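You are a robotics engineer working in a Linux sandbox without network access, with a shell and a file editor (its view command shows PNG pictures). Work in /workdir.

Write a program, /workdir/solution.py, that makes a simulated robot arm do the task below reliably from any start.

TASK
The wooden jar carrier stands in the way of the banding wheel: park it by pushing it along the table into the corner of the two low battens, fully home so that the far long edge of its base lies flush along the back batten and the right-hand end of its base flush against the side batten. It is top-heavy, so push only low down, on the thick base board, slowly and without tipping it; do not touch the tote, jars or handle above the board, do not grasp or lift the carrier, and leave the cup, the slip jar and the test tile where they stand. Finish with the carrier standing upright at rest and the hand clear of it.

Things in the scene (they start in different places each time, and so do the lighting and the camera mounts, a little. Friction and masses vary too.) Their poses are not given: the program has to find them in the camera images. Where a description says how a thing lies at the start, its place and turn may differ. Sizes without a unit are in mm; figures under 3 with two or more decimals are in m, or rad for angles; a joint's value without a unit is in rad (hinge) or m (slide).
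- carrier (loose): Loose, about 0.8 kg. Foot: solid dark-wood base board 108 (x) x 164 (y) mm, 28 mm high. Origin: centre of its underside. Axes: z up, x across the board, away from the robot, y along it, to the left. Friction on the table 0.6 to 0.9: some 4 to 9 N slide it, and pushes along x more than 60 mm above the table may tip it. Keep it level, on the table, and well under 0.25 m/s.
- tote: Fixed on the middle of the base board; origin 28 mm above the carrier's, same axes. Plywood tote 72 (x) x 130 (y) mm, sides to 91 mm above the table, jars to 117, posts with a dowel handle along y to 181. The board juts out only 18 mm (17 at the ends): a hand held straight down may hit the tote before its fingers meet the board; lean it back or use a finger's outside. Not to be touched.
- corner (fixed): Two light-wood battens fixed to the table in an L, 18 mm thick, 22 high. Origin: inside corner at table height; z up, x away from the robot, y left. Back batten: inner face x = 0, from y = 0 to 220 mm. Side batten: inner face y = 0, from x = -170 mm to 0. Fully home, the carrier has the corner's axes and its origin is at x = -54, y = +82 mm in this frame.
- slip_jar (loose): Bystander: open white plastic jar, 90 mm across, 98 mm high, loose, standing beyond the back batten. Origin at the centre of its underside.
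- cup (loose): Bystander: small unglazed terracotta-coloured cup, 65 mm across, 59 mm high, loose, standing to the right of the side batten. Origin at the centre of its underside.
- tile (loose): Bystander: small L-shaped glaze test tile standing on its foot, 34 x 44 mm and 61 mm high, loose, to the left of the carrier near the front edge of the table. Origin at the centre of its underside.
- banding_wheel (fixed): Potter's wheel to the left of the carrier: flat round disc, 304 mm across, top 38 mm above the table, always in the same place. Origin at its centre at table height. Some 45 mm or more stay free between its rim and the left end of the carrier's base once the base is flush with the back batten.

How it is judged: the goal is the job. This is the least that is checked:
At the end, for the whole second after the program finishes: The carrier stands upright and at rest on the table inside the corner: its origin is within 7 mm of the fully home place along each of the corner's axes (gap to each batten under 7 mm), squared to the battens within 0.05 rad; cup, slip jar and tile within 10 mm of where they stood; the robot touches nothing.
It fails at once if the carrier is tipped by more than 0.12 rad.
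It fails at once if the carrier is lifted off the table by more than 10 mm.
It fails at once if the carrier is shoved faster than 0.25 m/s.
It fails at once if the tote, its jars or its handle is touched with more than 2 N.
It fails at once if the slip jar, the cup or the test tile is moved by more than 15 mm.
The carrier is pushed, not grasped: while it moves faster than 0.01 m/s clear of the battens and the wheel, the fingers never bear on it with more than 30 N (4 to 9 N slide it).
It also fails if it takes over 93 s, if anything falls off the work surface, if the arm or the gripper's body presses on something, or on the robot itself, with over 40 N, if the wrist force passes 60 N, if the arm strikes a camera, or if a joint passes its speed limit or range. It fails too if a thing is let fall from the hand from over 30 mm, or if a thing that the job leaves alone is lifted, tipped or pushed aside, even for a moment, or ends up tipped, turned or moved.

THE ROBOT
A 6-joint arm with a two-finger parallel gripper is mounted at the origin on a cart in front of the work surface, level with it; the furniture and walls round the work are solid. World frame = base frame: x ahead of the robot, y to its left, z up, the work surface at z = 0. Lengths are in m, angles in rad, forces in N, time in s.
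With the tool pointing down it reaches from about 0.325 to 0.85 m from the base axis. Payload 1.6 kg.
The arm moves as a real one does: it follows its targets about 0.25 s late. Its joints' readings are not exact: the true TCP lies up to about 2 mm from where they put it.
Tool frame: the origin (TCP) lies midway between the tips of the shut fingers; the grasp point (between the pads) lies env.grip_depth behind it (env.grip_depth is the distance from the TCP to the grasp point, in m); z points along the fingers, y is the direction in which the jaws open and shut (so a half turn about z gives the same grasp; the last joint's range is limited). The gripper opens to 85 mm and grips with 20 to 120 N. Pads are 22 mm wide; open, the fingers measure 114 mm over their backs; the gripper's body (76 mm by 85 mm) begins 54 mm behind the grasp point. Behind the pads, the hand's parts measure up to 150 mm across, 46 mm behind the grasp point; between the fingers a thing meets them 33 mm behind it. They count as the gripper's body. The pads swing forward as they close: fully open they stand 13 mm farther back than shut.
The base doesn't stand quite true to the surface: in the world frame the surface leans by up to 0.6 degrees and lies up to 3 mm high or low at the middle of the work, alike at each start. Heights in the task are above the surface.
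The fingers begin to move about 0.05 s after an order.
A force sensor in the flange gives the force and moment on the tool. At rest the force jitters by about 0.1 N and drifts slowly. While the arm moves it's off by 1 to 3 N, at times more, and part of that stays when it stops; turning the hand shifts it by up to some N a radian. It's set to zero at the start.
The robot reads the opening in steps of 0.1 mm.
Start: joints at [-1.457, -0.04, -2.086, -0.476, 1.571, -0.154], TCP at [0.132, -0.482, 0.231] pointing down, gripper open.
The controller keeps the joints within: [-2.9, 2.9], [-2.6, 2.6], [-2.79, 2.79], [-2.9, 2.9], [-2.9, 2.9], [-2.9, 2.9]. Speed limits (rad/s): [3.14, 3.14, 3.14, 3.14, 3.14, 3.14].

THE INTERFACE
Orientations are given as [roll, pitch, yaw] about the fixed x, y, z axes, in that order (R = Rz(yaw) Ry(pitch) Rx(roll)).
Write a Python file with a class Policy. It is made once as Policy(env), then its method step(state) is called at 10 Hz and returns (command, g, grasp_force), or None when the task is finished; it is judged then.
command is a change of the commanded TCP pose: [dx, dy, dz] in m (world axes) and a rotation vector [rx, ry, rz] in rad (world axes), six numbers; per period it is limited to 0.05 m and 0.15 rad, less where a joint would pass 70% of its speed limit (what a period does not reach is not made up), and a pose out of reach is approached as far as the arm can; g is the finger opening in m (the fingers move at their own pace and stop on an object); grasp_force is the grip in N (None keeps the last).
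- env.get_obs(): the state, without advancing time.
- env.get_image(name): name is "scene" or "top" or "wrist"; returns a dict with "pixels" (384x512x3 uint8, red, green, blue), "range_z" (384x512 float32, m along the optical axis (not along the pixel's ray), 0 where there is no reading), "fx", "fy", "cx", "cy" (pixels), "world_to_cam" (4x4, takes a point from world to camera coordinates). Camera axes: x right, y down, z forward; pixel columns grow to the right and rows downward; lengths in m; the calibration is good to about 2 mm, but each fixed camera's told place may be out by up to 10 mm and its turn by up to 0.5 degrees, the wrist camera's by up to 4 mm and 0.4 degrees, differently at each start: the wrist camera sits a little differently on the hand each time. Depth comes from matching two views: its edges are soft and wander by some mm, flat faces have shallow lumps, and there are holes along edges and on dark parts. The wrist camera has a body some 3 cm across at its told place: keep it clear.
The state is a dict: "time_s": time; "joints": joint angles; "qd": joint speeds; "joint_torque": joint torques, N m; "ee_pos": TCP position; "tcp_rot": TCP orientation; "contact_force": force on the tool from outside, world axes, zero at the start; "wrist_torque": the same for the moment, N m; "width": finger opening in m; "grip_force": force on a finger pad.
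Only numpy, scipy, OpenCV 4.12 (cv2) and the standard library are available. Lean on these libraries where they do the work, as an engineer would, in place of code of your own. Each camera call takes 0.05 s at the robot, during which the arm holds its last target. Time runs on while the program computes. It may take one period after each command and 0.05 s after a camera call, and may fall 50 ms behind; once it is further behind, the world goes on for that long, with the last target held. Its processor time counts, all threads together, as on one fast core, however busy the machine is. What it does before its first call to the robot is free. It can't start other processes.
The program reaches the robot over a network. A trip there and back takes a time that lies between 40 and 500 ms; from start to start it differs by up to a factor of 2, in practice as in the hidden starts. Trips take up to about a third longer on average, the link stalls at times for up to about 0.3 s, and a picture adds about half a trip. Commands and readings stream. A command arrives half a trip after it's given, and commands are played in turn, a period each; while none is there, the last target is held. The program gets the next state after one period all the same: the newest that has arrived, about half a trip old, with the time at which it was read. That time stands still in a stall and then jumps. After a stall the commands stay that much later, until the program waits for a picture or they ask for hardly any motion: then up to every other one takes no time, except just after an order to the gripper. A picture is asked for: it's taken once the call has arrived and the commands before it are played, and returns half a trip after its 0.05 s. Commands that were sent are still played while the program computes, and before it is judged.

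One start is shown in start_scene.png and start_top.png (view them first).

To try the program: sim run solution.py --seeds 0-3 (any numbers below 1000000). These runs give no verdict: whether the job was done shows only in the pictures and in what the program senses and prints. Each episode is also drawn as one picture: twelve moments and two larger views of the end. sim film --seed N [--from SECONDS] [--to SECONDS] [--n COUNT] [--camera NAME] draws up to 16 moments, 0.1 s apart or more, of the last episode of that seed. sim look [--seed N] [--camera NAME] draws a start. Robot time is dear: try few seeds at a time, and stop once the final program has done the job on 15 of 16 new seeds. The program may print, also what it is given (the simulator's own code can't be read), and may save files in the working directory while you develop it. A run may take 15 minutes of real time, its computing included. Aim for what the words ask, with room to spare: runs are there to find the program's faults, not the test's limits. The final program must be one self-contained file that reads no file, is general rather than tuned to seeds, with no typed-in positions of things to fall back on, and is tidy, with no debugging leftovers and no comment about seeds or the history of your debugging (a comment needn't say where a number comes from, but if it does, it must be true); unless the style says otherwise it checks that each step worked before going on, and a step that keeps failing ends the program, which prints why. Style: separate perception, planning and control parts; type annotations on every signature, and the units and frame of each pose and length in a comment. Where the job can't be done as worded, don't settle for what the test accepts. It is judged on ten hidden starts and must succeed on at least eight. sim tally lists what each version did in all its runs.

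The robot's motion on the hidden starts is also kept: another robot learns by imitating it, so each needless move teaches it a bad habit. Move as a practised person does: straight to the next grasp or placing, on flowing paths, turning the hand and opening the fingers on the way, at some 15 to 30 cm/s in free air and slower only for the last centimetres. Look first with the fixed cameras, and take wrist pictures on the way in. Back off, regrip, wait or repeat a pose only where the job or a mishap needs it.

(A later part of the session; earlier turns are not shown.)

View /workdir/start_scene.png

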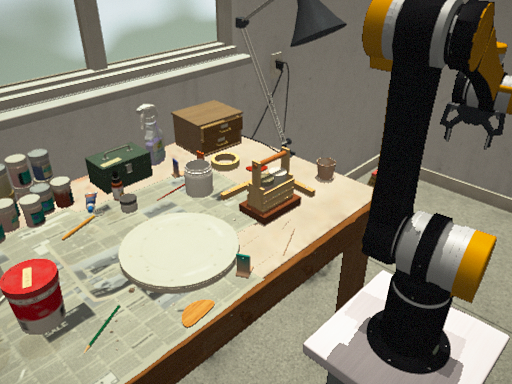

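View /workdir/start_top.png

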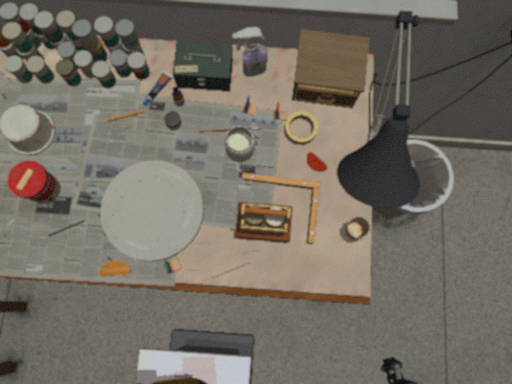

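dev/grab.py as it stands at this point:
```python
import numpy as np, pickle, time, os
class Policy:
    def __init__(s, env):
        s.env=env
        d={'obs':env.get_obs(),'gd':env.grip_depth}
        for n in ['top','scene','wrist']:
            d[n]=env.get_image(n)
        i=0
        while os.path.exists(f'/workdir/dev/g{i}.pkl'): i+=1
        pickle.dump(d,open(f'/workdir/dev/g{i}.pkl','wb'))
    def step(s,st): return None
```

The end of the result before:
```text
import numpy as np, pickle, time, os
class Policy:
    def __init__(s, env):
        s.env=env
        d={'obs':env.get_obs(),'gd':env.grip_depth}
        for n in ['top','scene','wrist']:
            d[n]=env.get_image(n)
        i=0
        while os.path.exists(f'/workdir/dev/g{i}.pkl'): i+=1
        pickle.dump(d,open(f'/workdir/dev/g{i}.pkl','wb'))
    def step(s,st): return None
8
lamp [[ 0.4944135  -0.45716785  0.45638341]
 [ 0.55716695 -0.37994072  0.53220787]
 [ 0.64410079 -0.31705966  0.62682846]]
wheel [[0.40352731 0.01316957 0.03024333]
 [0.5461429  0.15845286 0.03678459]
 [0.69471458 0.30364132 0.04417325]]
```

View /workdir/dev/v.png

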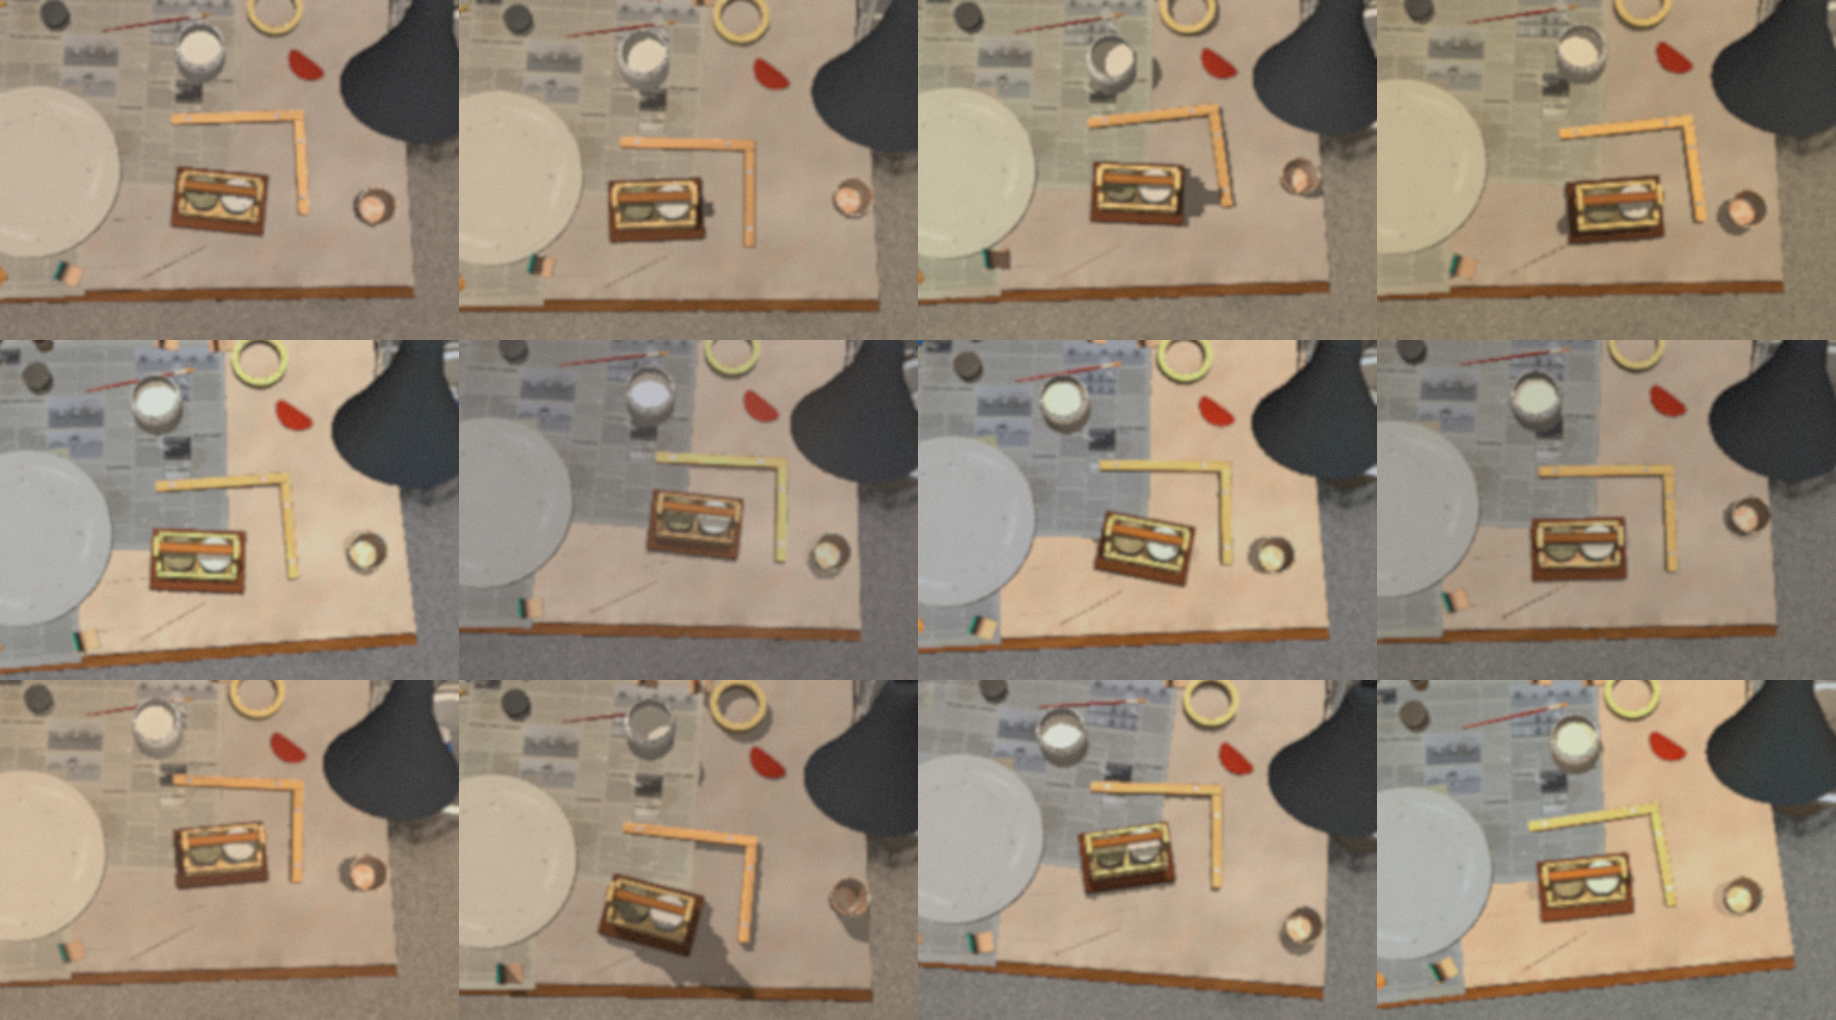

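```bash
cd /workdir; cat > dev/head.py <<'E'
"""Park the jar carrier in the corner of the two battens with two low, two-finger pushes.

The top camera finds the corner and the carrier, and a wrist picture on the way in places them
relative to the arm. The hand, leaning back, pushes the near edge of the base board up to the
back batten, swings round, and pushes the left end up to the side batten. Each push ends on
force and is checked in a wrist picture.

Units are m, rad, s and N. Frames:
  world    robot base: x ahead, y left, z up; a "height" is measured above the table surface
  corner   inside corner of the battens: x towards the back batten, y left
  carrier  centre of the board's underside: x across the board, y along it
  tool     TCP: z along the fingers, y along the jaws' travel, x towards the wrist camera
"""
from __future__ import annotations

from dataclasses import dataclass
from typing import Any, Callable, Generator, Optional, Sequence

import cv2
import numpy as np
from scipy.interpolate import PchipInterpolator
from scipy.optimize import least_squares
from scipy.spatial.transform import Rotation

cv2.setNumThreads(1)

Array = np.ndarray
Box = tuple[float, float, float, float]  # x min, x max, y min, y max; m, in its thing's frame

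# Shapes, m. Board and tote are in the carrier frame, battens and HOME in the corner frame.
BOARD: Box = (-0.054, 0.054, -0.082, 0.082)
TOTE: Box = (-0.036, 0.036, -0.065, 0.065)
BATTENS: tuple[Box, Box] = ((0.0, 0.018, -0.018, 0.220), (-0.170, 0.018, -0.018, 0.0))
BOARD_HEIGHT = 0.028
BATTEN_HEIGHT = 0.022
HOME = np.array([-0.054, 0.082])


class TaskError(Exception):
    """A step that cannot be completed; the message says why."""


def wrap(angle: float) -> float:
    """The same angle within +-pi, rad."""
    return float((angle + np.pi) % (2 * np.pi) - np.pi)


def turn(angle: float) -> Array:
    """Planar rotation matrix for an angle in rad."""
    return np.array([[np.cos(angle), -np.sin(angle)], [np.sin(angle), np.cos(angle)]])


@dataclass(frozen=True)
class Pose2:
    """A frame on the table, given in a parent frame (the world unless stated)."""

    xy: Array  # m
    yaw: float  # rad

    def to_parent(self, points: Array) -> Array:
        """Points (m) from this frame into the parent frame."""
        return np.asarray(points) @ turn(self.yaw).T + self.xy

    def to_local(self, points: Array) -> Array:
        """Points (m) from the parent frame into this frame."""
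        return (np.asarray(points) - self.xy) @ turn(self.yaw)

    def compose(self, child: Pose2) -> Pose2:
        """A pose given in this frame, expressed in the parent frame."""
        return Pose2(self.to_parent(child.xy), wrap(self.yaw + child.yaw))

    def relative(self, other: Pose2) -> Pose2:
        """A pose given in the parent frame, expressed in this frame."""
        return Pose2(self.to_local(other.xy), wrap(other.yaw - self.yaw))


E
cat > dev/perc.py <<'E'
# ------------------------------------------------------------------------------ perception

SEARCH_AREA: Box = (0.30, 0.90, -0.60, 0.45)  # m, world: the table within the arm's reach
SEARCH_CELL = 0.004  # m
SEARCH_YAWS = np.arange(-0.6, 0.61, 0.06)  # rad, world
TALL = 0.045  # m, height: above the board, the battens and the wheel
INLIER = 0.003  # m, between an outline point and the fitted shape


def box_distance(points: Array, boxes: Sequence[Box]) -> Array:
    """Signed distance (m, negative inside) from xy points to boxes in the same frame."""
    x, y = points[..., 0], points[..., 1]
    return np.min([np.maximum(np.maximum(x0 - x, x - x1), np.maximum(y0 - y, y - y1))
                   for x0, x1, y0, y1 in boxes], axis=0)


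class DepthView:
    """One depth picture as world points, with their heights above the table seen in it."""

    def __init__(self, image: dict[str, Any]) -> None:
        depth = image["range_z"]
        # The median closes single-pixel holes and takes out speckle.
        depth = cv2.medianBlur(depth.astype(np.float32), 3)
        cam_to_world = np.linalg.inv(image["world_to_cam"]).astype(np.float32)
        rows, cols = np.indices(depth.shape, dtype=np.float32)
        rays = np.dstack([(cols - np.float32(image["cx"])) / np.float32(image["fx"]),
                          (rows - np.float32(image["cy"])) / np.float32(image["fy"]),
                          np.ones_like(rows)])
        self.points = cv2.transform(rays * depth[..., None], cam_to_world[:3])  # m, world
        self.eye = cam_to_world[:3, 3].astype(float)  # m, world
        self.valid = depth > 0
        self.plane = self._fit_table()  # z = a x + b y + c; m, world
        self.height = self.points[..., 2] - self.table_z(self.points[..., :2])  # m

    def table_z(self, xy: Array) -> Array:
        """World z (m) of the table under world xy points (m)."""
        return xy[..., 0] * self.plane[0] + xy[..., 1] * self.plane[1] + self.plane[2]

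    def _fit_table(self) -> Array:
        """Coefficients of the table plane, by least squares on a shrinking band round it."""
        points = self.points[::4, ::4][self.valid[::4, ::4]].astype(float)
        points = points[(np.abs(points[:, 2]) < 0.03) & (box_distance(points, [SEARCH_AREA]) < 0)]
        if len(points) < 300:
            raise TaskError("the table is not in view")
        design = np.column_stack([points[:, :2], np.ones(len(points))])
        plane = np.array([0.0, 0.0, np.percentile(points[:, 2], 35)])
        for band in (0.010, 0.006, 0.004, 0.003):
            near = np.abs(points[:, 2] - design @ plane) < band
            plane = np.linalg.lstsq(design[near], points[near, 2], rcond=None)[0]
        return plane

    def height_map(self) -> Array:
        """Greatest height (m) in each cell of SEARCH_AREA, indexed [x, y]; NaN where unseen."""
        x0, x1, y0, y1 = SEARCH_AREA
        grid = np.full((round((x1 - x0) / SEARCH_CELL), round((y1 - y0) / SEARCH_CELL)), np.nan)
        keep = self.valid & (box_distance(self.points, [SEARCH_AREA]) < -SEARCH_CELL)
        cells = np.rint((self.points[keep][:, :2] - (x0, y0)) / SEARCH_CELL).astype(int)
        np.fmax.at(grid, (cells[:, 0], cells[:, 1]), self.height[keep])
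        return grid

    def outline(self, top: float) -> Array:
        """Outline of the things `top` m high, traced at half their height.

        Returns world xy (m), shaped (2, n, 2): where each outline ray is at half height, and
        where it is at full height. A side facing the camera passes through the first of these,
        an edge facing away through the second.
        """
        level = top / 2
        spoilt = (~self.valid | (self.height > TALL) | (self.height < -top)).astype(np.uint8)
        usable = cv2.dilate(spoilt, np.ones((3, 3), np.uint8)) == 0
        crossings = []
        for a, b in ((np.s_[:-1, :], np.s_[1:, :]), (np.s_[:, :-1], np.s_[:, 1:])):
            cross = usable[a] & usable[b] & ((self.height[a] > level) != (self.height[b] > level))
            ha, hb = self.height[a][cross], self.height[b][cross]
            share = ((level - ha) / (hb - ha))[:, None]
            crossings.append(self.points[a][cross] * (1 - share) + self.points[b][cross] * share)
        low = np.concatenate(crossings)
        high = low + (self.eye - low) * (level / (self.eye[2] - low[:, 2:]))
        return np.stack([low[:, :2], high[:, :2]])


def match_shape(layers: Sequence[tuple[Array, Callable[[Array], Array]]], reach: float,
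                allowed: Callable[[Array], Array]) -> tuple[Pose2, float]:
    """Coarse world pose of a shape in the height map, and its score from 0 to 1.

    Each layer pairs a mask of the map with the region (a test on points in the shape's frame,
    within `reach` m of its origin) that the mask should fill. `allowed` tests world origins.
    """
    span = round(reach / SEARCH_CELL)
    offsets = np.moveaxis(np.mgrid[-span:span + 1, -span:span + 1], 0, -1) * SEARCH_CELL
    origins = np.moveaxis(np.indices(layers[0][0].shape), 0, -1) * SEARCH_CELL + SEARCH_AREA[::2]
    permitted = allowed(origins)
    best = (Pose2(origins[0, 0], 0.0), 0.0)
    for yaw in SEARCH_YAWS:
        local = offsets @ turn(yaw)
        score = permitted.astype(np.float32)
        for mask, region in layers:
            kernel = region(local).astype(np.float32)
            score *= cv2.filter2D(mask.astype(np.float32), -1, kernel / kernel.sum(),
                                  borderType=cv2.BORDER_CONSTANT)
        cell = np.unravel_index(np.argmax(score), score.shape)
        if score[cell] > best[1]:
            best = (Pose2(origins[cell], float(yaw)), float(score[cell]))
    return best


def fit_outline(outline: Array, boxes: Sequence[Box], guess: Pose2, gate: float,
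                name: str) -> Pose2:
    """World pose at which `boxes` fit an outline; `guess` may be out by `gate` m."""

    def misfit(params: Array, rays: Array) -> Array:
        return box_distance(Pose2(params[:2], params[2]).to_local(rays), boxes).min(axis=0)

    params = np.array([*guess.xy, guess.yaw])
    for width in (gate, 2 * INLIER):
        rays = outline[:, np.abs(misfit(params, outline)) < width]
        if rays.shape[1] < 40:
            raise TaskError(f"the outline of the {name} is not where it should be")
        rays = rays[:, ::1 + rays.shape[1] // 500]
        fit = least_squares(misfit, params, args=(rays,), loss="cauchy", f_scale=width / 4,
                            x_scale=(0.001, 0.001, 0.01), xtol=1e-5, gtol=None, max_nfev=30)
        params = fit.x
    if np.mean(np.abs(fit.fun) < INLIER) < 0.6:
        raise TaskError(f"the outline of the {name} does not match its shape")
    return Pose2(params[:2], float(params[2]))


def survey(view: DepthView) -> tuple[Pose2, Pose2]:
    """World poses of the corner and the carrier in a picture of the whole table."""
    grid = view.height_map()
    bare = ~(grid > BATTEN_HEIGHT / 2)
    low = (grid > BATTEN_HEIGHT / 2) & (grid < TALL)

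    def ring(boxes: Sequence[Box]) -> Callable[[Array], Array]:
        return lambda p: np.abs(box_distance(p, boxes) - 0.012) < 0.006

    corner, score = match_shape(
        [(low, lambda p: box_distance(p, BATTENS) < 0), (bare, ring(BATTENS))],
        0.25, lambda p: np.ones(p.shape[:2], bool))
    if score < 0.5:
        raise TaskError("the battens were not found")
    corner = fit_outline(view.outline(BATTEN_HEIGHT), BATTENS, corner, 0.012, "battens")

    inside: Box = (-0.40, -0.04, 0.0, 0.40)  # m, corner frame: the open side of the L
    carrier, score = match_shape(
        [(grid > TALL, lambda p: box_distance(p, [TOTE]) < 0),
         (low, lambda p: (box_distance(p, [BOARD]) < 0) & (box_distance(p, [TOTE]) > 0)),
         (bare, ring([BOARD]))],
        0.13, lambda p: box_distance(corner.to_local(p), [inside]) < 0)
    if score < 0.1:
        raise TaskError("the carrier was not found")
    return corner, fit_outline(view.outline(BOARD_HEIGHT), [BOARD], carrier, 0.012, "carrier")


E
cat > dev/tp.py <<'E'
import pickle,time,sys,types
src=open('dev/head.py').read()+open('dev/perc.py').read()
src=src.replace('    if score < 0.5','    print("sc %.2f"%score,end=" ")\n    if score < 0.5').replace('    if score < 0.1','    print("sc %.2f"%score,end=" ")\n    if score < 0.1').replace('    if np.mean(np.abs(fit.fun)','    print("(n %d in %.2f med %.1f)"%(len(fit.fun),np.mean(abs(fit.fun)<INLIER),1e3*np.median(fit.fun)),end=" ")\n    if np.mean(np.abs(fit.fun)')
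exec(src)
def draw(im,view,items,k=4):
    img=cv2.resize(im['pixels'][...,::-1],None,fx=k,fy=k,interpolation=cv2.INTER_CUBIC)
    def pr(xy,h):
        p=np.column_stack([xy,view.table_z(xy)+h,np.ones(len(xy))])@im['world_to_cam'].T
        return (np.column_stack([p[:,0]/p[:,2]*im['fx']+im['cx'],p[:,1]/p[:,2]*im['fy']+im['cy']])+.5)*k-.5
    for pose,boxes,h in items:
        for x0,x1,y0,y1 in boxes:
            cv2.polylines(img,[np.rint(pr(pose.to_parent([[x0,y0],[x1,y0],[x1,y1],[x0,y1]]),h)).astype(np.int32)],True,(255,0,0),1)
    for u in pr(view.outline(.028)[0],.014): cv2.circle(img,tuple(np.rint(u).astype(int).tolist()),0,(0,255,0),-1)
    return img
if __name__=='__main__':
  t=[]
  for i in range(12):
    d=pickle.load(open(f'dev/g{i}.pkl','rb')); t0=time.process_time()
    v=DepthView(d['top']); co,ca=survey(v); r=co.relative(ca)
    print(i,'t %.2f'%(time.process_time()-t0),co.xy.round(3),round(co.yaw,3),ca.xy.round(3),round(ca.yaw,3),'gap',((r.xy-HOME)*1e3).round(1),round(r.yaw,3),v.plane.round(4))
    t.append(draw(d['top'],v,[(co,BATTENS,.022),(ca,[BOARD],.028)])[620:1100,820:1340])
  cv2.imwrite('dev/v.png',np.vstack([np.hstack(t[i:i+4]) for i in (0,4,8)]))
E
OMP_NUM_THREADS=1 python3 dev/tp.py
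```

View /workdir/dev/v.png

```text
sc 0.71 (n 312 in 0.98 med -0.3) sc 0.53 (n 174 in 0.98 med -0.1) 0 t 0.25 [ 0.637 -0.305] 0.029 [ 0.493 -0.172] -0.132 gap [-85.8  55.5] -0.162 [ 0.0051 -0.003   0.0009]
sc 0.93 (n 330 in 0.91 med -0.5) sc 0.49 (n 162 in 0.99 med 0.1) 1 t 0.25 [ 0.604 -0.27 ] -0.027 [ 0.498 -0.115] 0.034 gap [-55.7  70. ] 0.06 [0.0044 0.0041 0.002 ]
sc 0.62 (n 324 in 0.88 med -0.9) sc 0.43 (n 143 in 0.92 med -0.1) 2 t 0.23 [ 0.652 -0.3  ] 0.092 [ 0.511 -0.166] -0.049 gap [-74.   64.2] -0.141 [ 0.01    0.0058 -0.0027]
sc 0.48 
Traceback (most recent call last):
  File "/workdir/dev/tp.py", line 19, in <module>
    v=DepthView(d['top']); co,ca=survey(v); r=co.relative(ca)
                                 ~~~~~~^^^
  File "<string>", line 219, in survey
TaskError: the battens were not found
```

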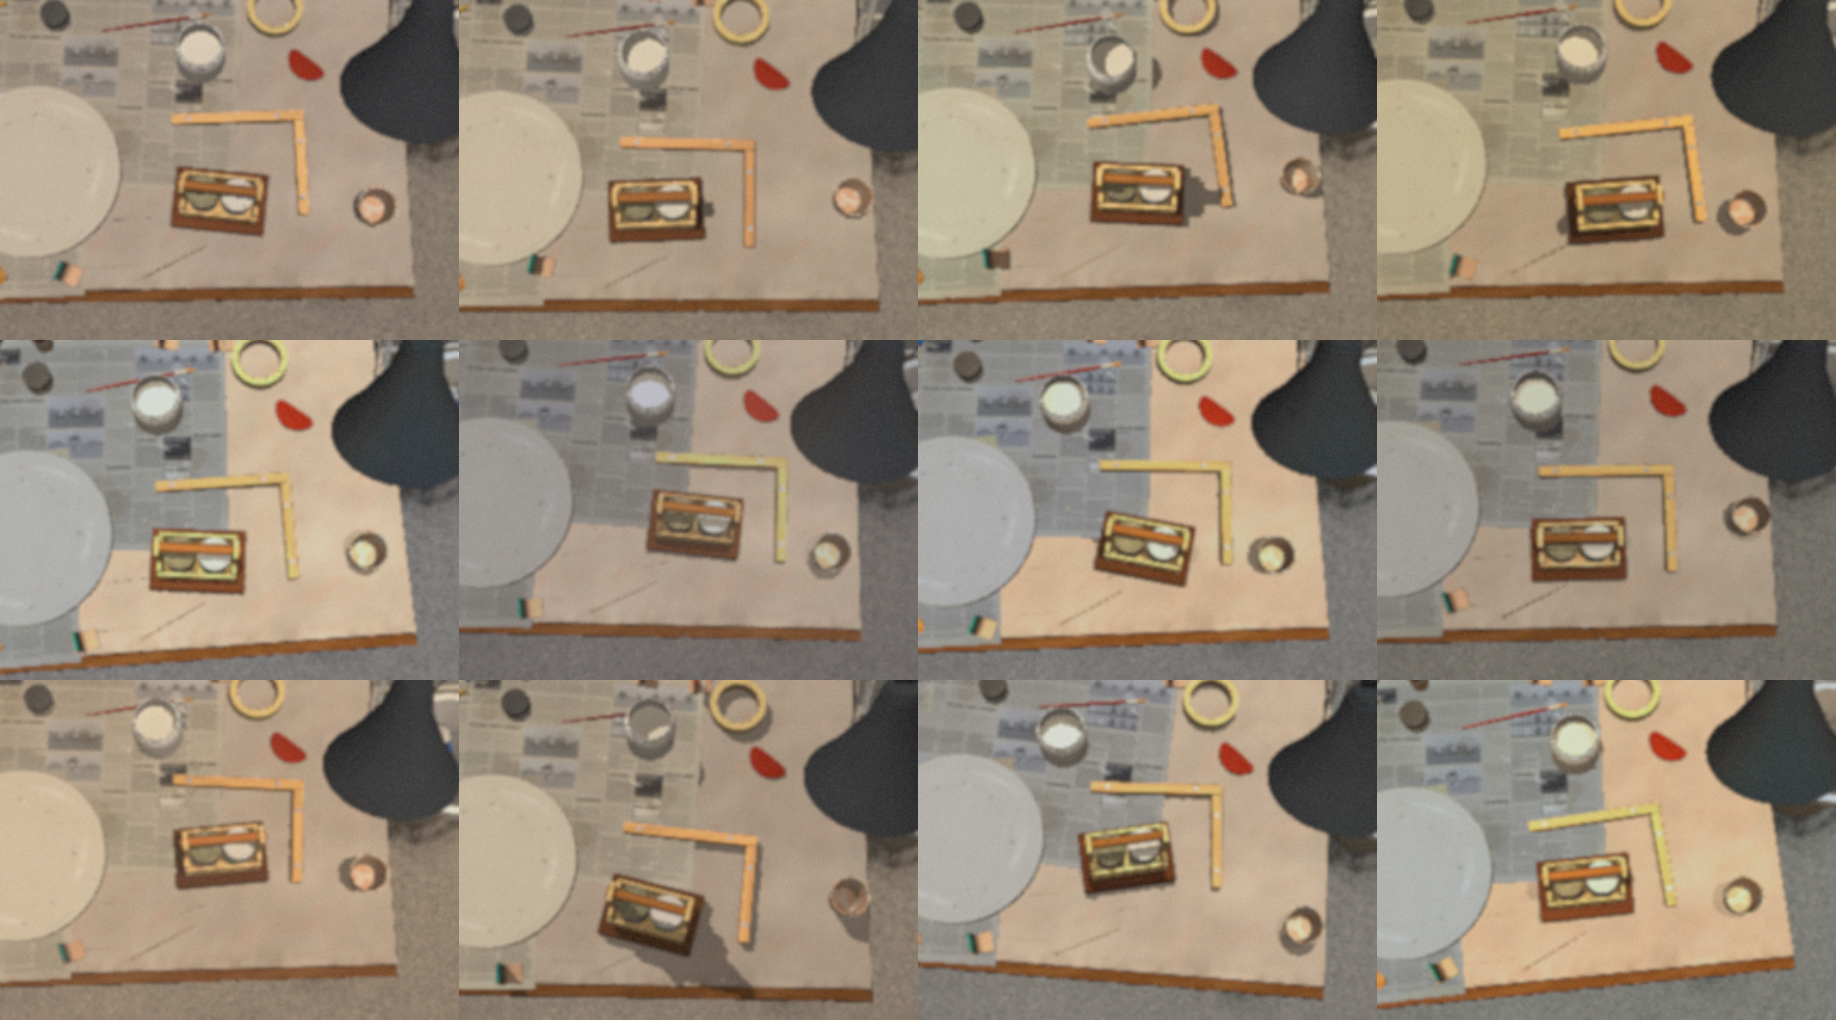

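```bash
cd /workdir; cat > dev/t2.py <<'E'
exec(open('dev/tp.py').read().split("if __name__")[0])
t=[]
for i in (1,3,9):
    v=DepthView(pickle.load(open(f'dev/g{i}.pkl','rb'))['top']); g=v.height_map(); print(v.plane)
    h=cv2.applyColorMap(np.clip(np.nan_to_num(g+.01)/.06*255,0,255).astype(np.uint8),cv2.COLORMAP_TURBO); h[np.isnan(g)]=0
    t.append(cv2.resize(h[::-1,::-1],None,fx=4,fy=4,interpolation=0))
cv2.imwrite('dev/v.png',np.vstack(t))
E
python3 dev/t2.py
```

View /workdir/dev/v.png

```text
[0.00439112 0.00413026 0.00198353]
[ 0.00487374  0.00934337 -0.00651687]
[ 0.00120308  0.00228219 -0.00446157]
```

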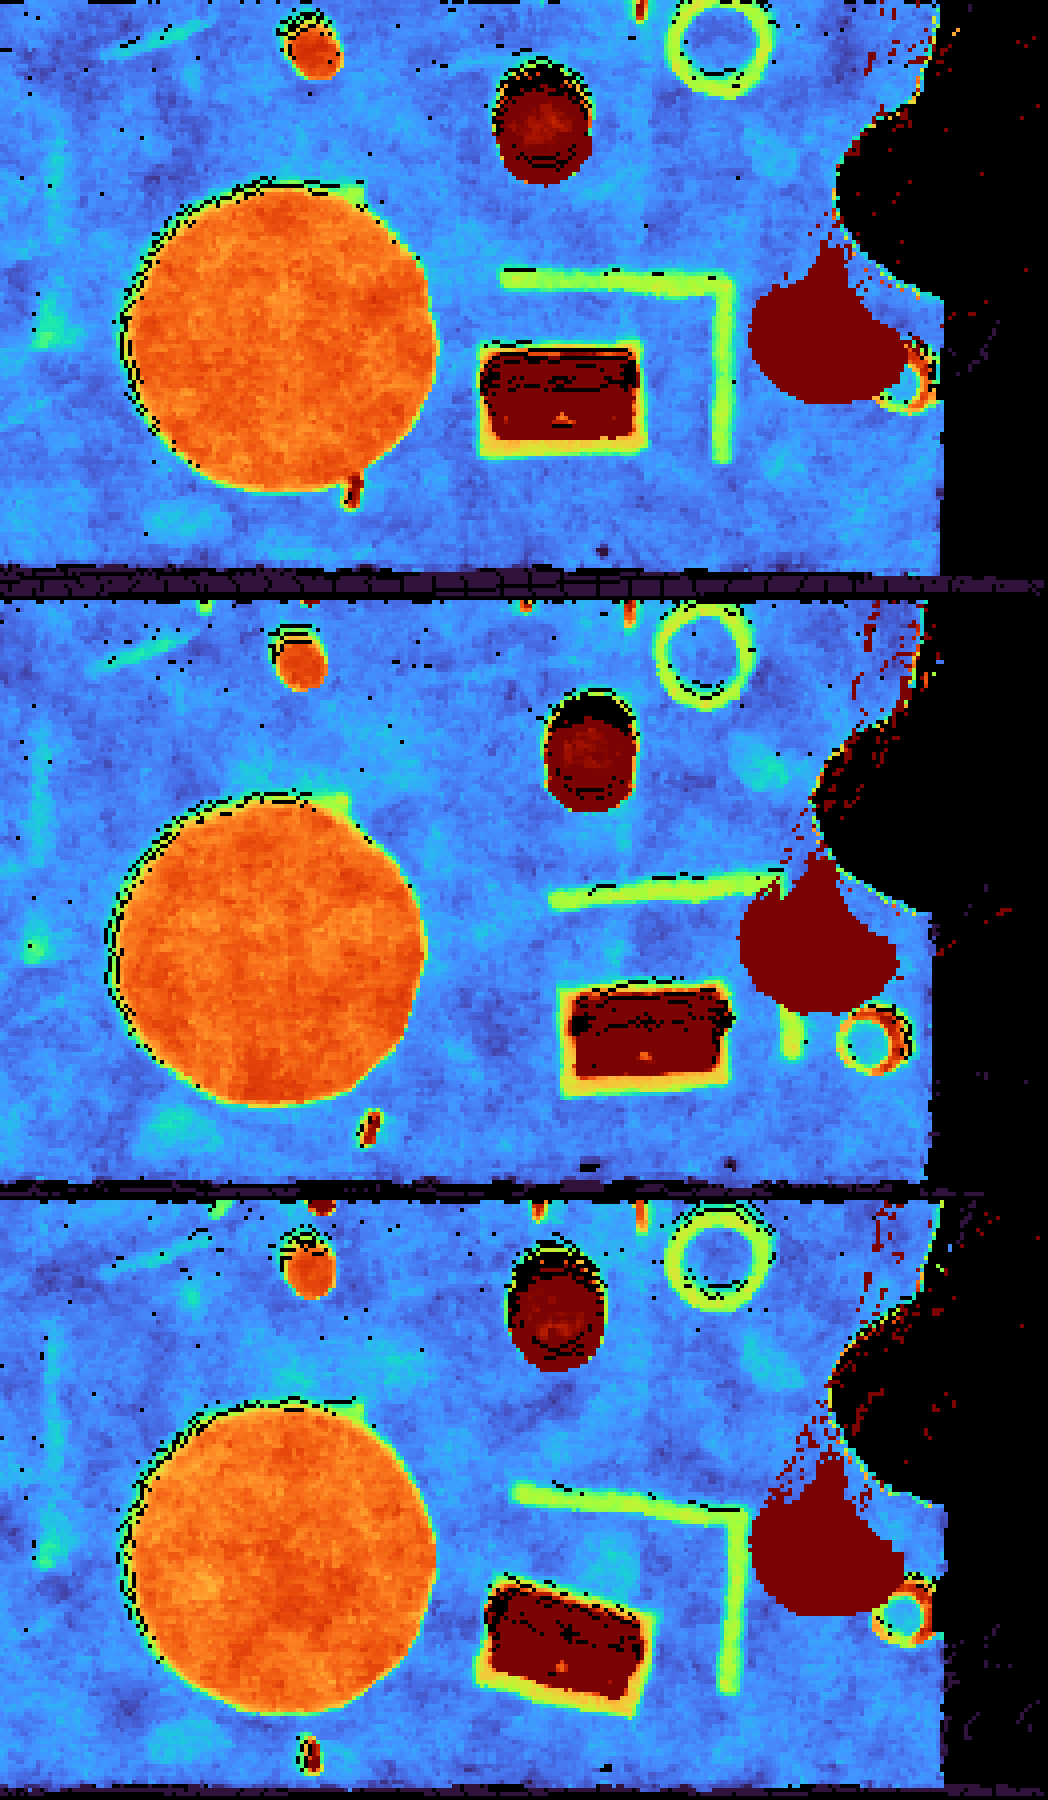

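```bash
cd /workdir; python3 - <<'E'
s=open('dev/perc.py').read()
s=s.replace("keep = self.valid & (box_distance(self.points, [SEARCH_AREA]) < -SEARCH_CELL)","keep = (self.valid & (self.height < OVERHEAD)\n                & (box_distance(self.points, [SEARCH_AREA]) < -SEARCH_CELL))")
s=s.replace("INLIER = 0.003","OVERHEAD = 0.20  # m, height: above the carrier's handle; things this high only overhang the work\nINLIER = 0.003")
open('dev/perc.py','w').write(s)
E
OMP_NUM_THREADS=1 python3 dev/tp.py
```

View /workdir/dev/v.png

```text
sc 0.93 (n 312 in 0.98 med -0.3) sc 0.53 (n 174 in 0.98 med -0.1) 0 t 0.26 [ 0.637 -0.305] 0.029 [ 0.493 -0.172] -0.132 gap [-85.8  55.5] -0.162 [ 0.0051 -0.003   0.0009]
sc 0.93 (n 330 in 0.91 med -0.5) sc 0.49 (n 162 in 0.99 med 0.1) 1 t 0.27 [ 0.604 -0.27 ] -0.027 [ 0.498 -0.115] 0.034 gap [-55.7  70. ] 0.06 [0.0044 0.0041 0.002 ]
sc 0.89 (n 324 in 0.88 med -0.9) sc 0.43 (n 143 in 0.92 med -0.1) 2 t 0.25 [ 0.652 -0.3  ] 0.092 [ 0.511 -0.166] -0.049 gap [-74.   64.2] -0.141 [ 0.01    0.0058 -0.0027]
sc 0.93 (n 330 in 0.89 med -0.5) sc 0.58 (n 187 in 0.93 med -0.5) 3 t 0.25 [ 0.607 -0.322] 0.095 [ 0.46  -0.197] 0.054 gap [-80.2  56.6] -0.041 [ 0.0049  0.0093 -0.0065]
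sc 0.92 (n 330 in 0.88 med -1.0) sc 0.54 (n 169 in 0.89 med -0.7) 4 t 0.23 [ 0.604 -0.287] -0.013 [ 0.48 -0.13] -0.111 gap [-71.9  72.5] -0.098 [ 0.002   0.0041 -0.0077]
sc 0.92 (n 318 in 0.93 med -0.5) sc 0.44 (n 148 in 0.94 med -0.2) 5 t 0.23 [ 0.624 -0.355] -0.022 [ 0.519 -0.21 ] -0.104 gap [-53.6  60.6] -0.082 [ 0.0106 -0.002  -0.0013]
sc 0.90 (n 298 in 0.91 med -0.5) sc 0.50 (n 159 in 0.97 med -0.3) 6 t 0.24 [ 0.625 -0.324] -0.039 [ 0.488 -0.182] -0.242 gap [-87.7  54.4] -0.202 [ 0.0058  0.0028 -0.0099]
sc 0.97 (n 330 in 0.92 med -0.7) sc 0.54 (n 171 in 0.92 med -0.6) 7 t 0.24 [ 0.607 -0.311] 0.0 [ 0.478 -0.158] 0.009 gap [-74.7  71. ] 0.009 [ 0.0129  0.0049 -0.0074]
sc 0.92 (n 324 in 0.85 med -0.4) sc 0.46 (n 130 in 0.97 med -0.3) 8 t 0.24 [ 0.66  -0.327] -0.074 [ 0.542 -0.187] 0.091 gap [-74.2  49. ] 0.165 [ 0.006   0.0101 -0.0049]
sc 0.89 (n 332 in 0.81 med -1.0) sc 0.54 (n 196 in 0.91 med 0.6) 9 t 0.24 [ 0.572 -0.288] -0.104 [ 0.449 -0.12 ] -0.241 gap [-85.3  71.5] -0.136 [ 0.0012  0.0023 -0.0045]
sc 0.90 (n 326 in 0.83 med -0.9) sc 0.42 (n 136 in 0.92 med 0.3) 10 t 0.25 [ 0.677 -0.281] 0.038 [ 0.551 -0.135] 0.22 gap [-66.3  68.5] 0.182 [ 0.007   0.0021 -0.0055]
sc 0.94 (n 342 in 0.87 med -0.1) sc 0.44 (n 149 in 0.93 med 0.0) 11 t 0.24 [ 0.615 -0.285] 0.047 [ 0.494 -0.153] -0.002 gap [-60.3  55.8] -0.049 [ 0.0061  0.0034 -0.004 ]
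```

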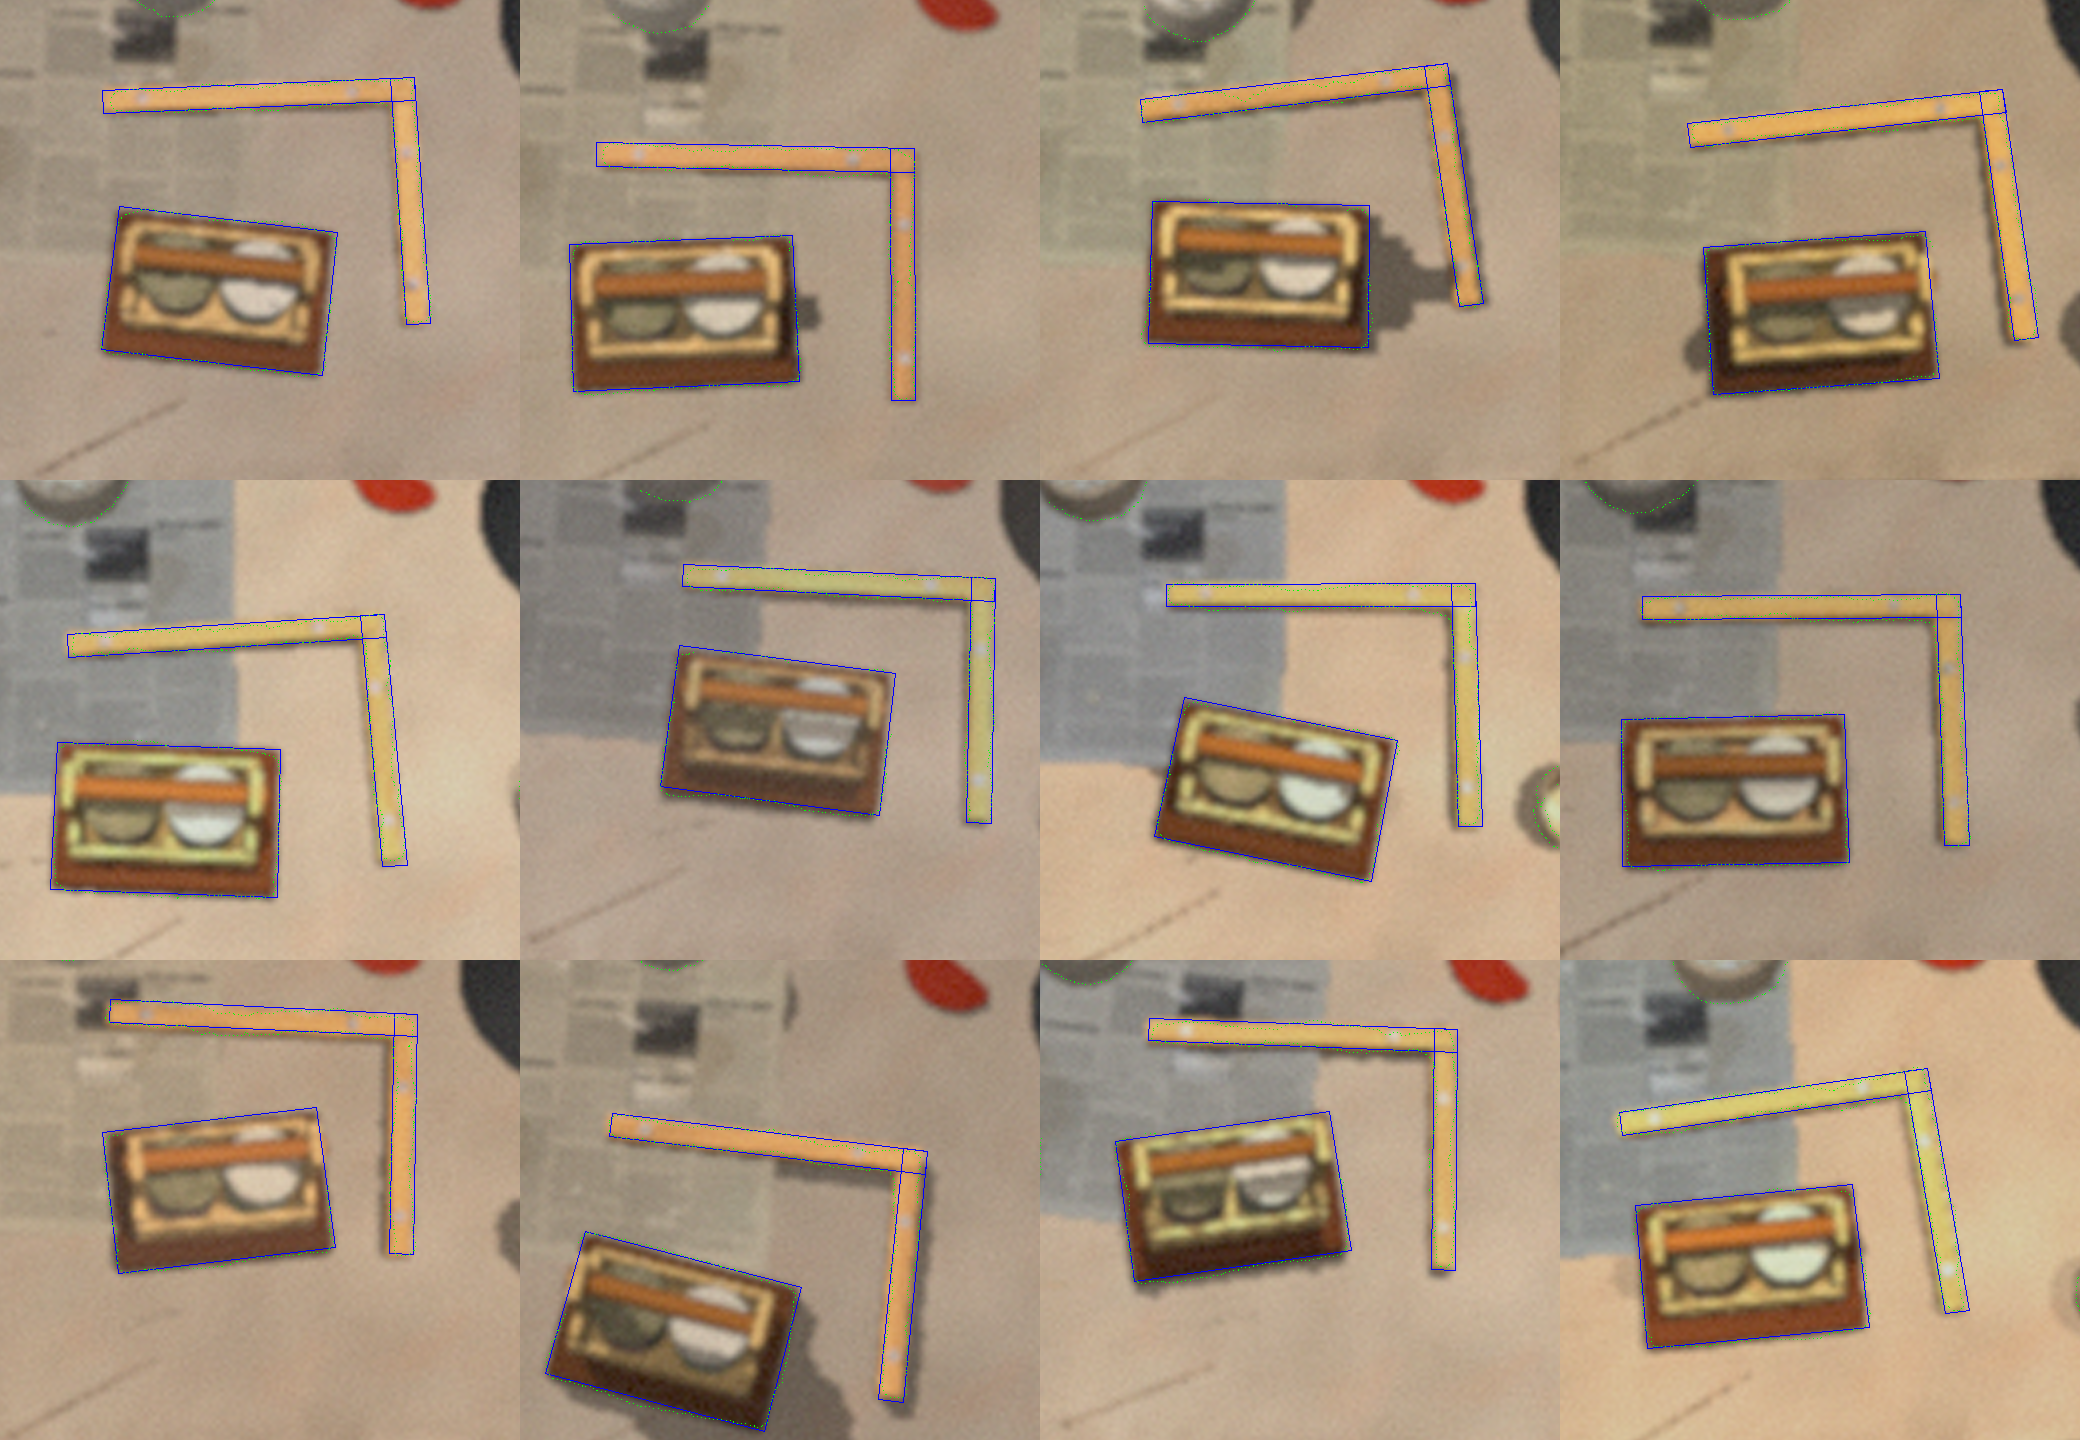

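```bash
cd /workdir; cat >> dev/perc.py <<'E'
@dataclass(frozen=True)
class Scene:
    """What one picture says about the work, all in the world frame."""

    corner: Pose2
    carrier: Pose2
    table_z: float  # m, under the carrier

    @property
    def offset(self) -> Pose2:
        """The carrier's pose relative to its home, in the corner's axes."""
        pose = self.corner.relative(self.carrier)
        return Pose2(pose.xy - HOME, pose.yaw)


def relocate(view: DepthView, expected: Scene) -> Scene:
    """The scene refitted to a close picture, starting from what is expected."""
    corner = fit_outline(view.outline(BATTEN_HEIGHT), BATTENS, expected.corner, 0.02, "battens")
    carrier = corner.compose(expected.corner.relative(expected.carrier))
    carrier = fit_outline(view.outline(BOARD_HEIGHT), [BOARD], carrier, 0.02, "carrier")
    return Scene(corner, carrier, float(view.table_z(carrier.xy)))


E
cat > dev/exp.py <<'E'
from scipy.interpolate import BSpline
import pickle, os
PERIOD=.1
def rot(h): return Rotation.from_rotvec([h[4],h[5],0])*Rotation.from_euler('xyz',[np.pi,0,h[3]])
def hand(xy,z,heading,flip,width,lean=.45):
    d=np.array([np.cos(heading),np.sin(heading)])
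    h=np.array([0,0,0,wrap(heading+(np.pi if flip else 0)),lean*d[1],-lean*d[0]])
    sb=.013*(width/.085)**2.7
    h[:3]=np.array([*(xy-d*.011*np.cos(lean)),z])+rot(h).apply([0,0,sb])
    return h
def curve(c,n=120):
    c=np.array(c);k=min(3,len(c)-1)
    t=np.r_[[0]*k,np.linspace(0,1,len(c)-k+1),[1]*k]
    return BSpline(t,c,k)(np.linspace(0,1,n))
def timed(P,cap,vend=0.):
    d=np.diff(P,axis=0); ds=np.maximum(np.linalg.norm(d[:,:3],axis=1),.2*np.linalg.norm(d[:,3:],axis=1))+1e-9
    v=np.array(cap,float);v[0]=0;v[-1]=vend
    for i in range(len(ds)): v[i+1]=min(v[i+1],np.sqrt(v[i]**2+2*.6*ds[i]))
    for i in range(len(ds))[::-1]: v[i]=min(v[i],np.sqrt(v[i+1]**2+2*.5*ds[i]))
    t=np.r_[0,np.cumsum(2*ds/(v[1:]+v[:-1]))]; n=int(np.ceil(t[-1]/PERIOD))
    return PchipInterpolator(t,P)(np.linspace(0,t[-1],n+1)[1:])
class Policy:
    def __init__(s,env):
        s.env=env;s.log=[];s.im=[];s.w=.085;s.g=s.run();s.tag=''
    def step(s,st):
        s.st=st
        try: h=next(s.g)
        except (StopIteration,TaskError) as e:
            print(e); i=0
            while os.path.exists(f'/workdir/dev/e{i}.pkl'): i+=1
            pickle.dump((s.log,s.im),open(f'/workdir/dev/e{i}.pkl','wb')); return None
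        c=np.r_[h[:3]-s.h[:3],(rot(h)*rot(s.h).inv()).as_rotvec()]; s.h=h
        s.log.append((st,h,s.tag))
        return c,s.w,20.
    def go(s,c):
        P=curve([s.h]+c); yield from timed(P,np.full(len(P),.25))
    def look(s,exp):
        im=s.env.get_image('wrist'); s.im.append((im,exp))
        sc=relocate(DepthView(im),exp); print('look',sc,sc.offset); return sc
    def creep(s,d):
        s.tag='creep'
        for i in range(60):
            if -s.st['contact_force'][:2]@d>14: break
            yield s.h+np.r_[d*.0004,0,0,0,0]
        s.tag='hold'
        for i in range(12): yield s.h
        s.tag='back'
    def run(s):
        r=Rotation.from_euler('xyz',s.st['tcp_rot']); 
        s.h=np.r_[s.st['ee_pos'],s.st['tcp_rot'][2],0,0]
        s.h[4:]=(r*rot(s.h).inv()).as_rotvec()[:2]
        im=s.env.get_image('top'); v=DepthView(im); co,ca=survey(v); sc=Scene(co,ca,0.); s.im.append((im,sc)); print(sc,sc.offset)
        s.tag='in'
        yield from s.go([hand(ca.to_parent([-.10,-.12]),.19,ca.yaw-.3,0,.085,.3),hand(ca.to_parent([-.085,-.03]),.13,ca.yaw,0,.085)])
        sc=s.look(sc)
        for i in range(12): yield s.h
        sc=s.look(sc); co,ca=sc.corner,sc.carrier; z=.015+sc.table_z/2
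        off=sc.offset; drift=.3*-off.xy[0]
        end=co.compose(Pose2(HOME+[0,off.xy[1]-drift],0))
        A=curve([s.h,hand(ca.to_parent([-.085,.01]),z+.04,ca.yaw,0,.085),hand(ca.to_parent([-.082,.01]),z,ca.yaw,0,.085),hand(ca.to_parent([-.066,.01]),z,ca.yaw,0,.085)])
        B=[]
        for u in np.linspace(0,1-.010/-off.xy[0],60):
            p=Pose2(ca.xy+(end.xy-ca.xy)*u,ca.yaw+(end.yaw-ca.yaw)*min(1,u/.75)); B.append(hand(p.to_parent([-.054,.01]),z,p.yaw,0,.085))
        s.tag='push'
        yield from timed(np.vstack([A,B]),np.r_[np.full(len(A)-1,.2),np.full(61,.04)],.004)
        print('expect',hand(end.to_parent([-.054,.01]),z,end.yaw,0,.085))
        yield from s.creep(turn(co.yaw)[:,0])
        s.w=.055; y=end.yaw-np.pi/2
        view=hand(end.to_parent([-.01,.125]),.10,y,1,s.w)
        a=hand(end.to_parent([-.095,.01]),z+.01,end.yaw,0,.085)
        b=(a+view)/2; b[:3]=[*end.to_parent([-.12,.13]),.10]
        yield from s.go([a,b,view])
        sc=s.look(Scene(co,end,0))
        for i in range(12): yield s.h
        sc=s.look(sc); co,ca=sc.corner,sc.carrier; z=.015+sc.table_z/2; y=co.yaw-np.pi/2
        end=co.compose(Pose2(HOME+[sc.offset.xy[0],0],0))
        A=curve([s.h,hand(ca.to_parent([-.005,.100]),z+.05,y,1,s.w),hand(ca.to_parent([-.005,.098]),z,y,1,s.w),hand(ca.to_parent([-.005,.092]),z,y,1,s.w)])
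        B=np.linspace(A[-1],hand(end.to_parent([-.005,.092]),z,y,1,s.w),40)[1:]
        s.tag='push'
        yield from timed(np.vstack([A,B]),np.r_[np.full(len(A)-1,.15),np.full(40,.04)],.004)
        print('expect',hand(end.to_parent([-.005,.082]),z,y,1,s.w))
        yield from s.creep(-turn(co.yaw)[:,1])
        yield from s.go([hand(end.to_parent([-.005,.11]),z+.01,y,1,s.w),hand(end.to_parent([-.02,.125]),.11,y,1,s.w)])
        sc=s.look(Scene(co,end,0))
        for i in range(10): yield s.h
        sc=s.look(sc)
        s.im.append((s.env.get_image('top'),sc));s.im.append((s.env.get_image('scene'),sc))
E
cat dev/head.py dev/perc.py dev/exp.py > dev/x.py; sim run dev/x.py --seeds 0; ls pics
```

```text
seed 0: ran (30.14 s, 0.21 s of it while the program computed)
  peaks (forces smoothed over 0.04 s; joint_speed as a share of its limit): {'wrist_N': 45.68, 'joint_speed': 0.38}
  printed:
    Scene(corner=Pose2(xy=array([ 0.60385159, -0.27021297]), yaw=-0.02666712461689349), carrier=Pose2(xy=array([ 0.49819415, -0.11532712]), yaw=0.03381795167113928), table_z=0.0) Pose2(xy=array([-0.05574975,  0.07001353]), yaw=0.06048507628803268)
    look Scene(corner=Pose2(xy=array([ 0.59929568, -0.2676326 ]), yaw=-0.009440759345132064), carrier=Pose2(xy=array([ 0.49092537, -0.11282061]), yaw=0.049185024162765774), table_z=-0.0005790798333854936) Pose2(xy=array([-0.055827,  0.071782]), yaw=0.05862578350789782)
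    look Scene(corner=Pose2(xy=array([ 0.59940149, -0.26772257]), yaw=-0.011518913726699633), carrier=Pose2(xy=array([ 0.49104952, -0.11325018]), yaw=0.05126676041183003), table_z=-0.0008561969278195886) Pose2(xy=array([-0.0561241 ,  0.07121407]), yaw=0.06278567413852976)
    expect [ 0.48884463 -0.12006246  0.00286609 -0.01151891 -0.0051834  -0.44997015]
    look Scene(corner=Pose2(xy=array([ 0.59633032, -0.27151885]), yaw=-0.03528932349650932), carrier=Pose2(xy=array([ 0.55068383, -0.12858504]), yaw=-0.01616892183474997), table_z=0.001728582001303791) Pose2(xy=array([0.00333894, 0.05923432]), yaw=0.019120401661759434)
    look Scene(corner=Pose2(xy=array([ 0.59751291, -0.27163368]), yaw=-0.030435775250671447), carrier=Pose2(xy=array([ 0.5622264 , -0.12895329]), yaw=-0.021006930287310474), table_z=0.0018648257415245588) Pose2(xy=array([0.01438792, 0.0595405 ]), yaw=0.009428844963360827)
    expect [ 0.55816048 -0.0981965   0.01231873  1.54036055 -0.44979159  0.01369398]
    look Scene(corner=Pose2(xy=array([ 0.5996909 , -0.27211691]), yaw=-0.022677766702209636), carrier=Pose2(xy=array([ 0.56195601, -0.18933873]), yaw=-0.016348686327177172), table_z=0.0017785601825155482) Pose2(xy=array([ 1.43977533e-02, -9.87706737e-05]), yaw=0.0063290803750324365)
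    look Scene(corner=Pose2(xy=array([ 0.59942619, -0.27218479]), yaw=-0.023370788645305732), carrier=Pose2(xy=array([ 0.56216908, -0.18932913]), yaw=-0.014870375453751385), table_z=0.0017056443385626782) Pose2(xy=array([ 1.48168386e-02, -3.76153139e-05]), yaw=0.008500413191554479)
seed 0 drawn, picture: /workdir/pics/film_13_0.png
1 run
film_13_0.png
```

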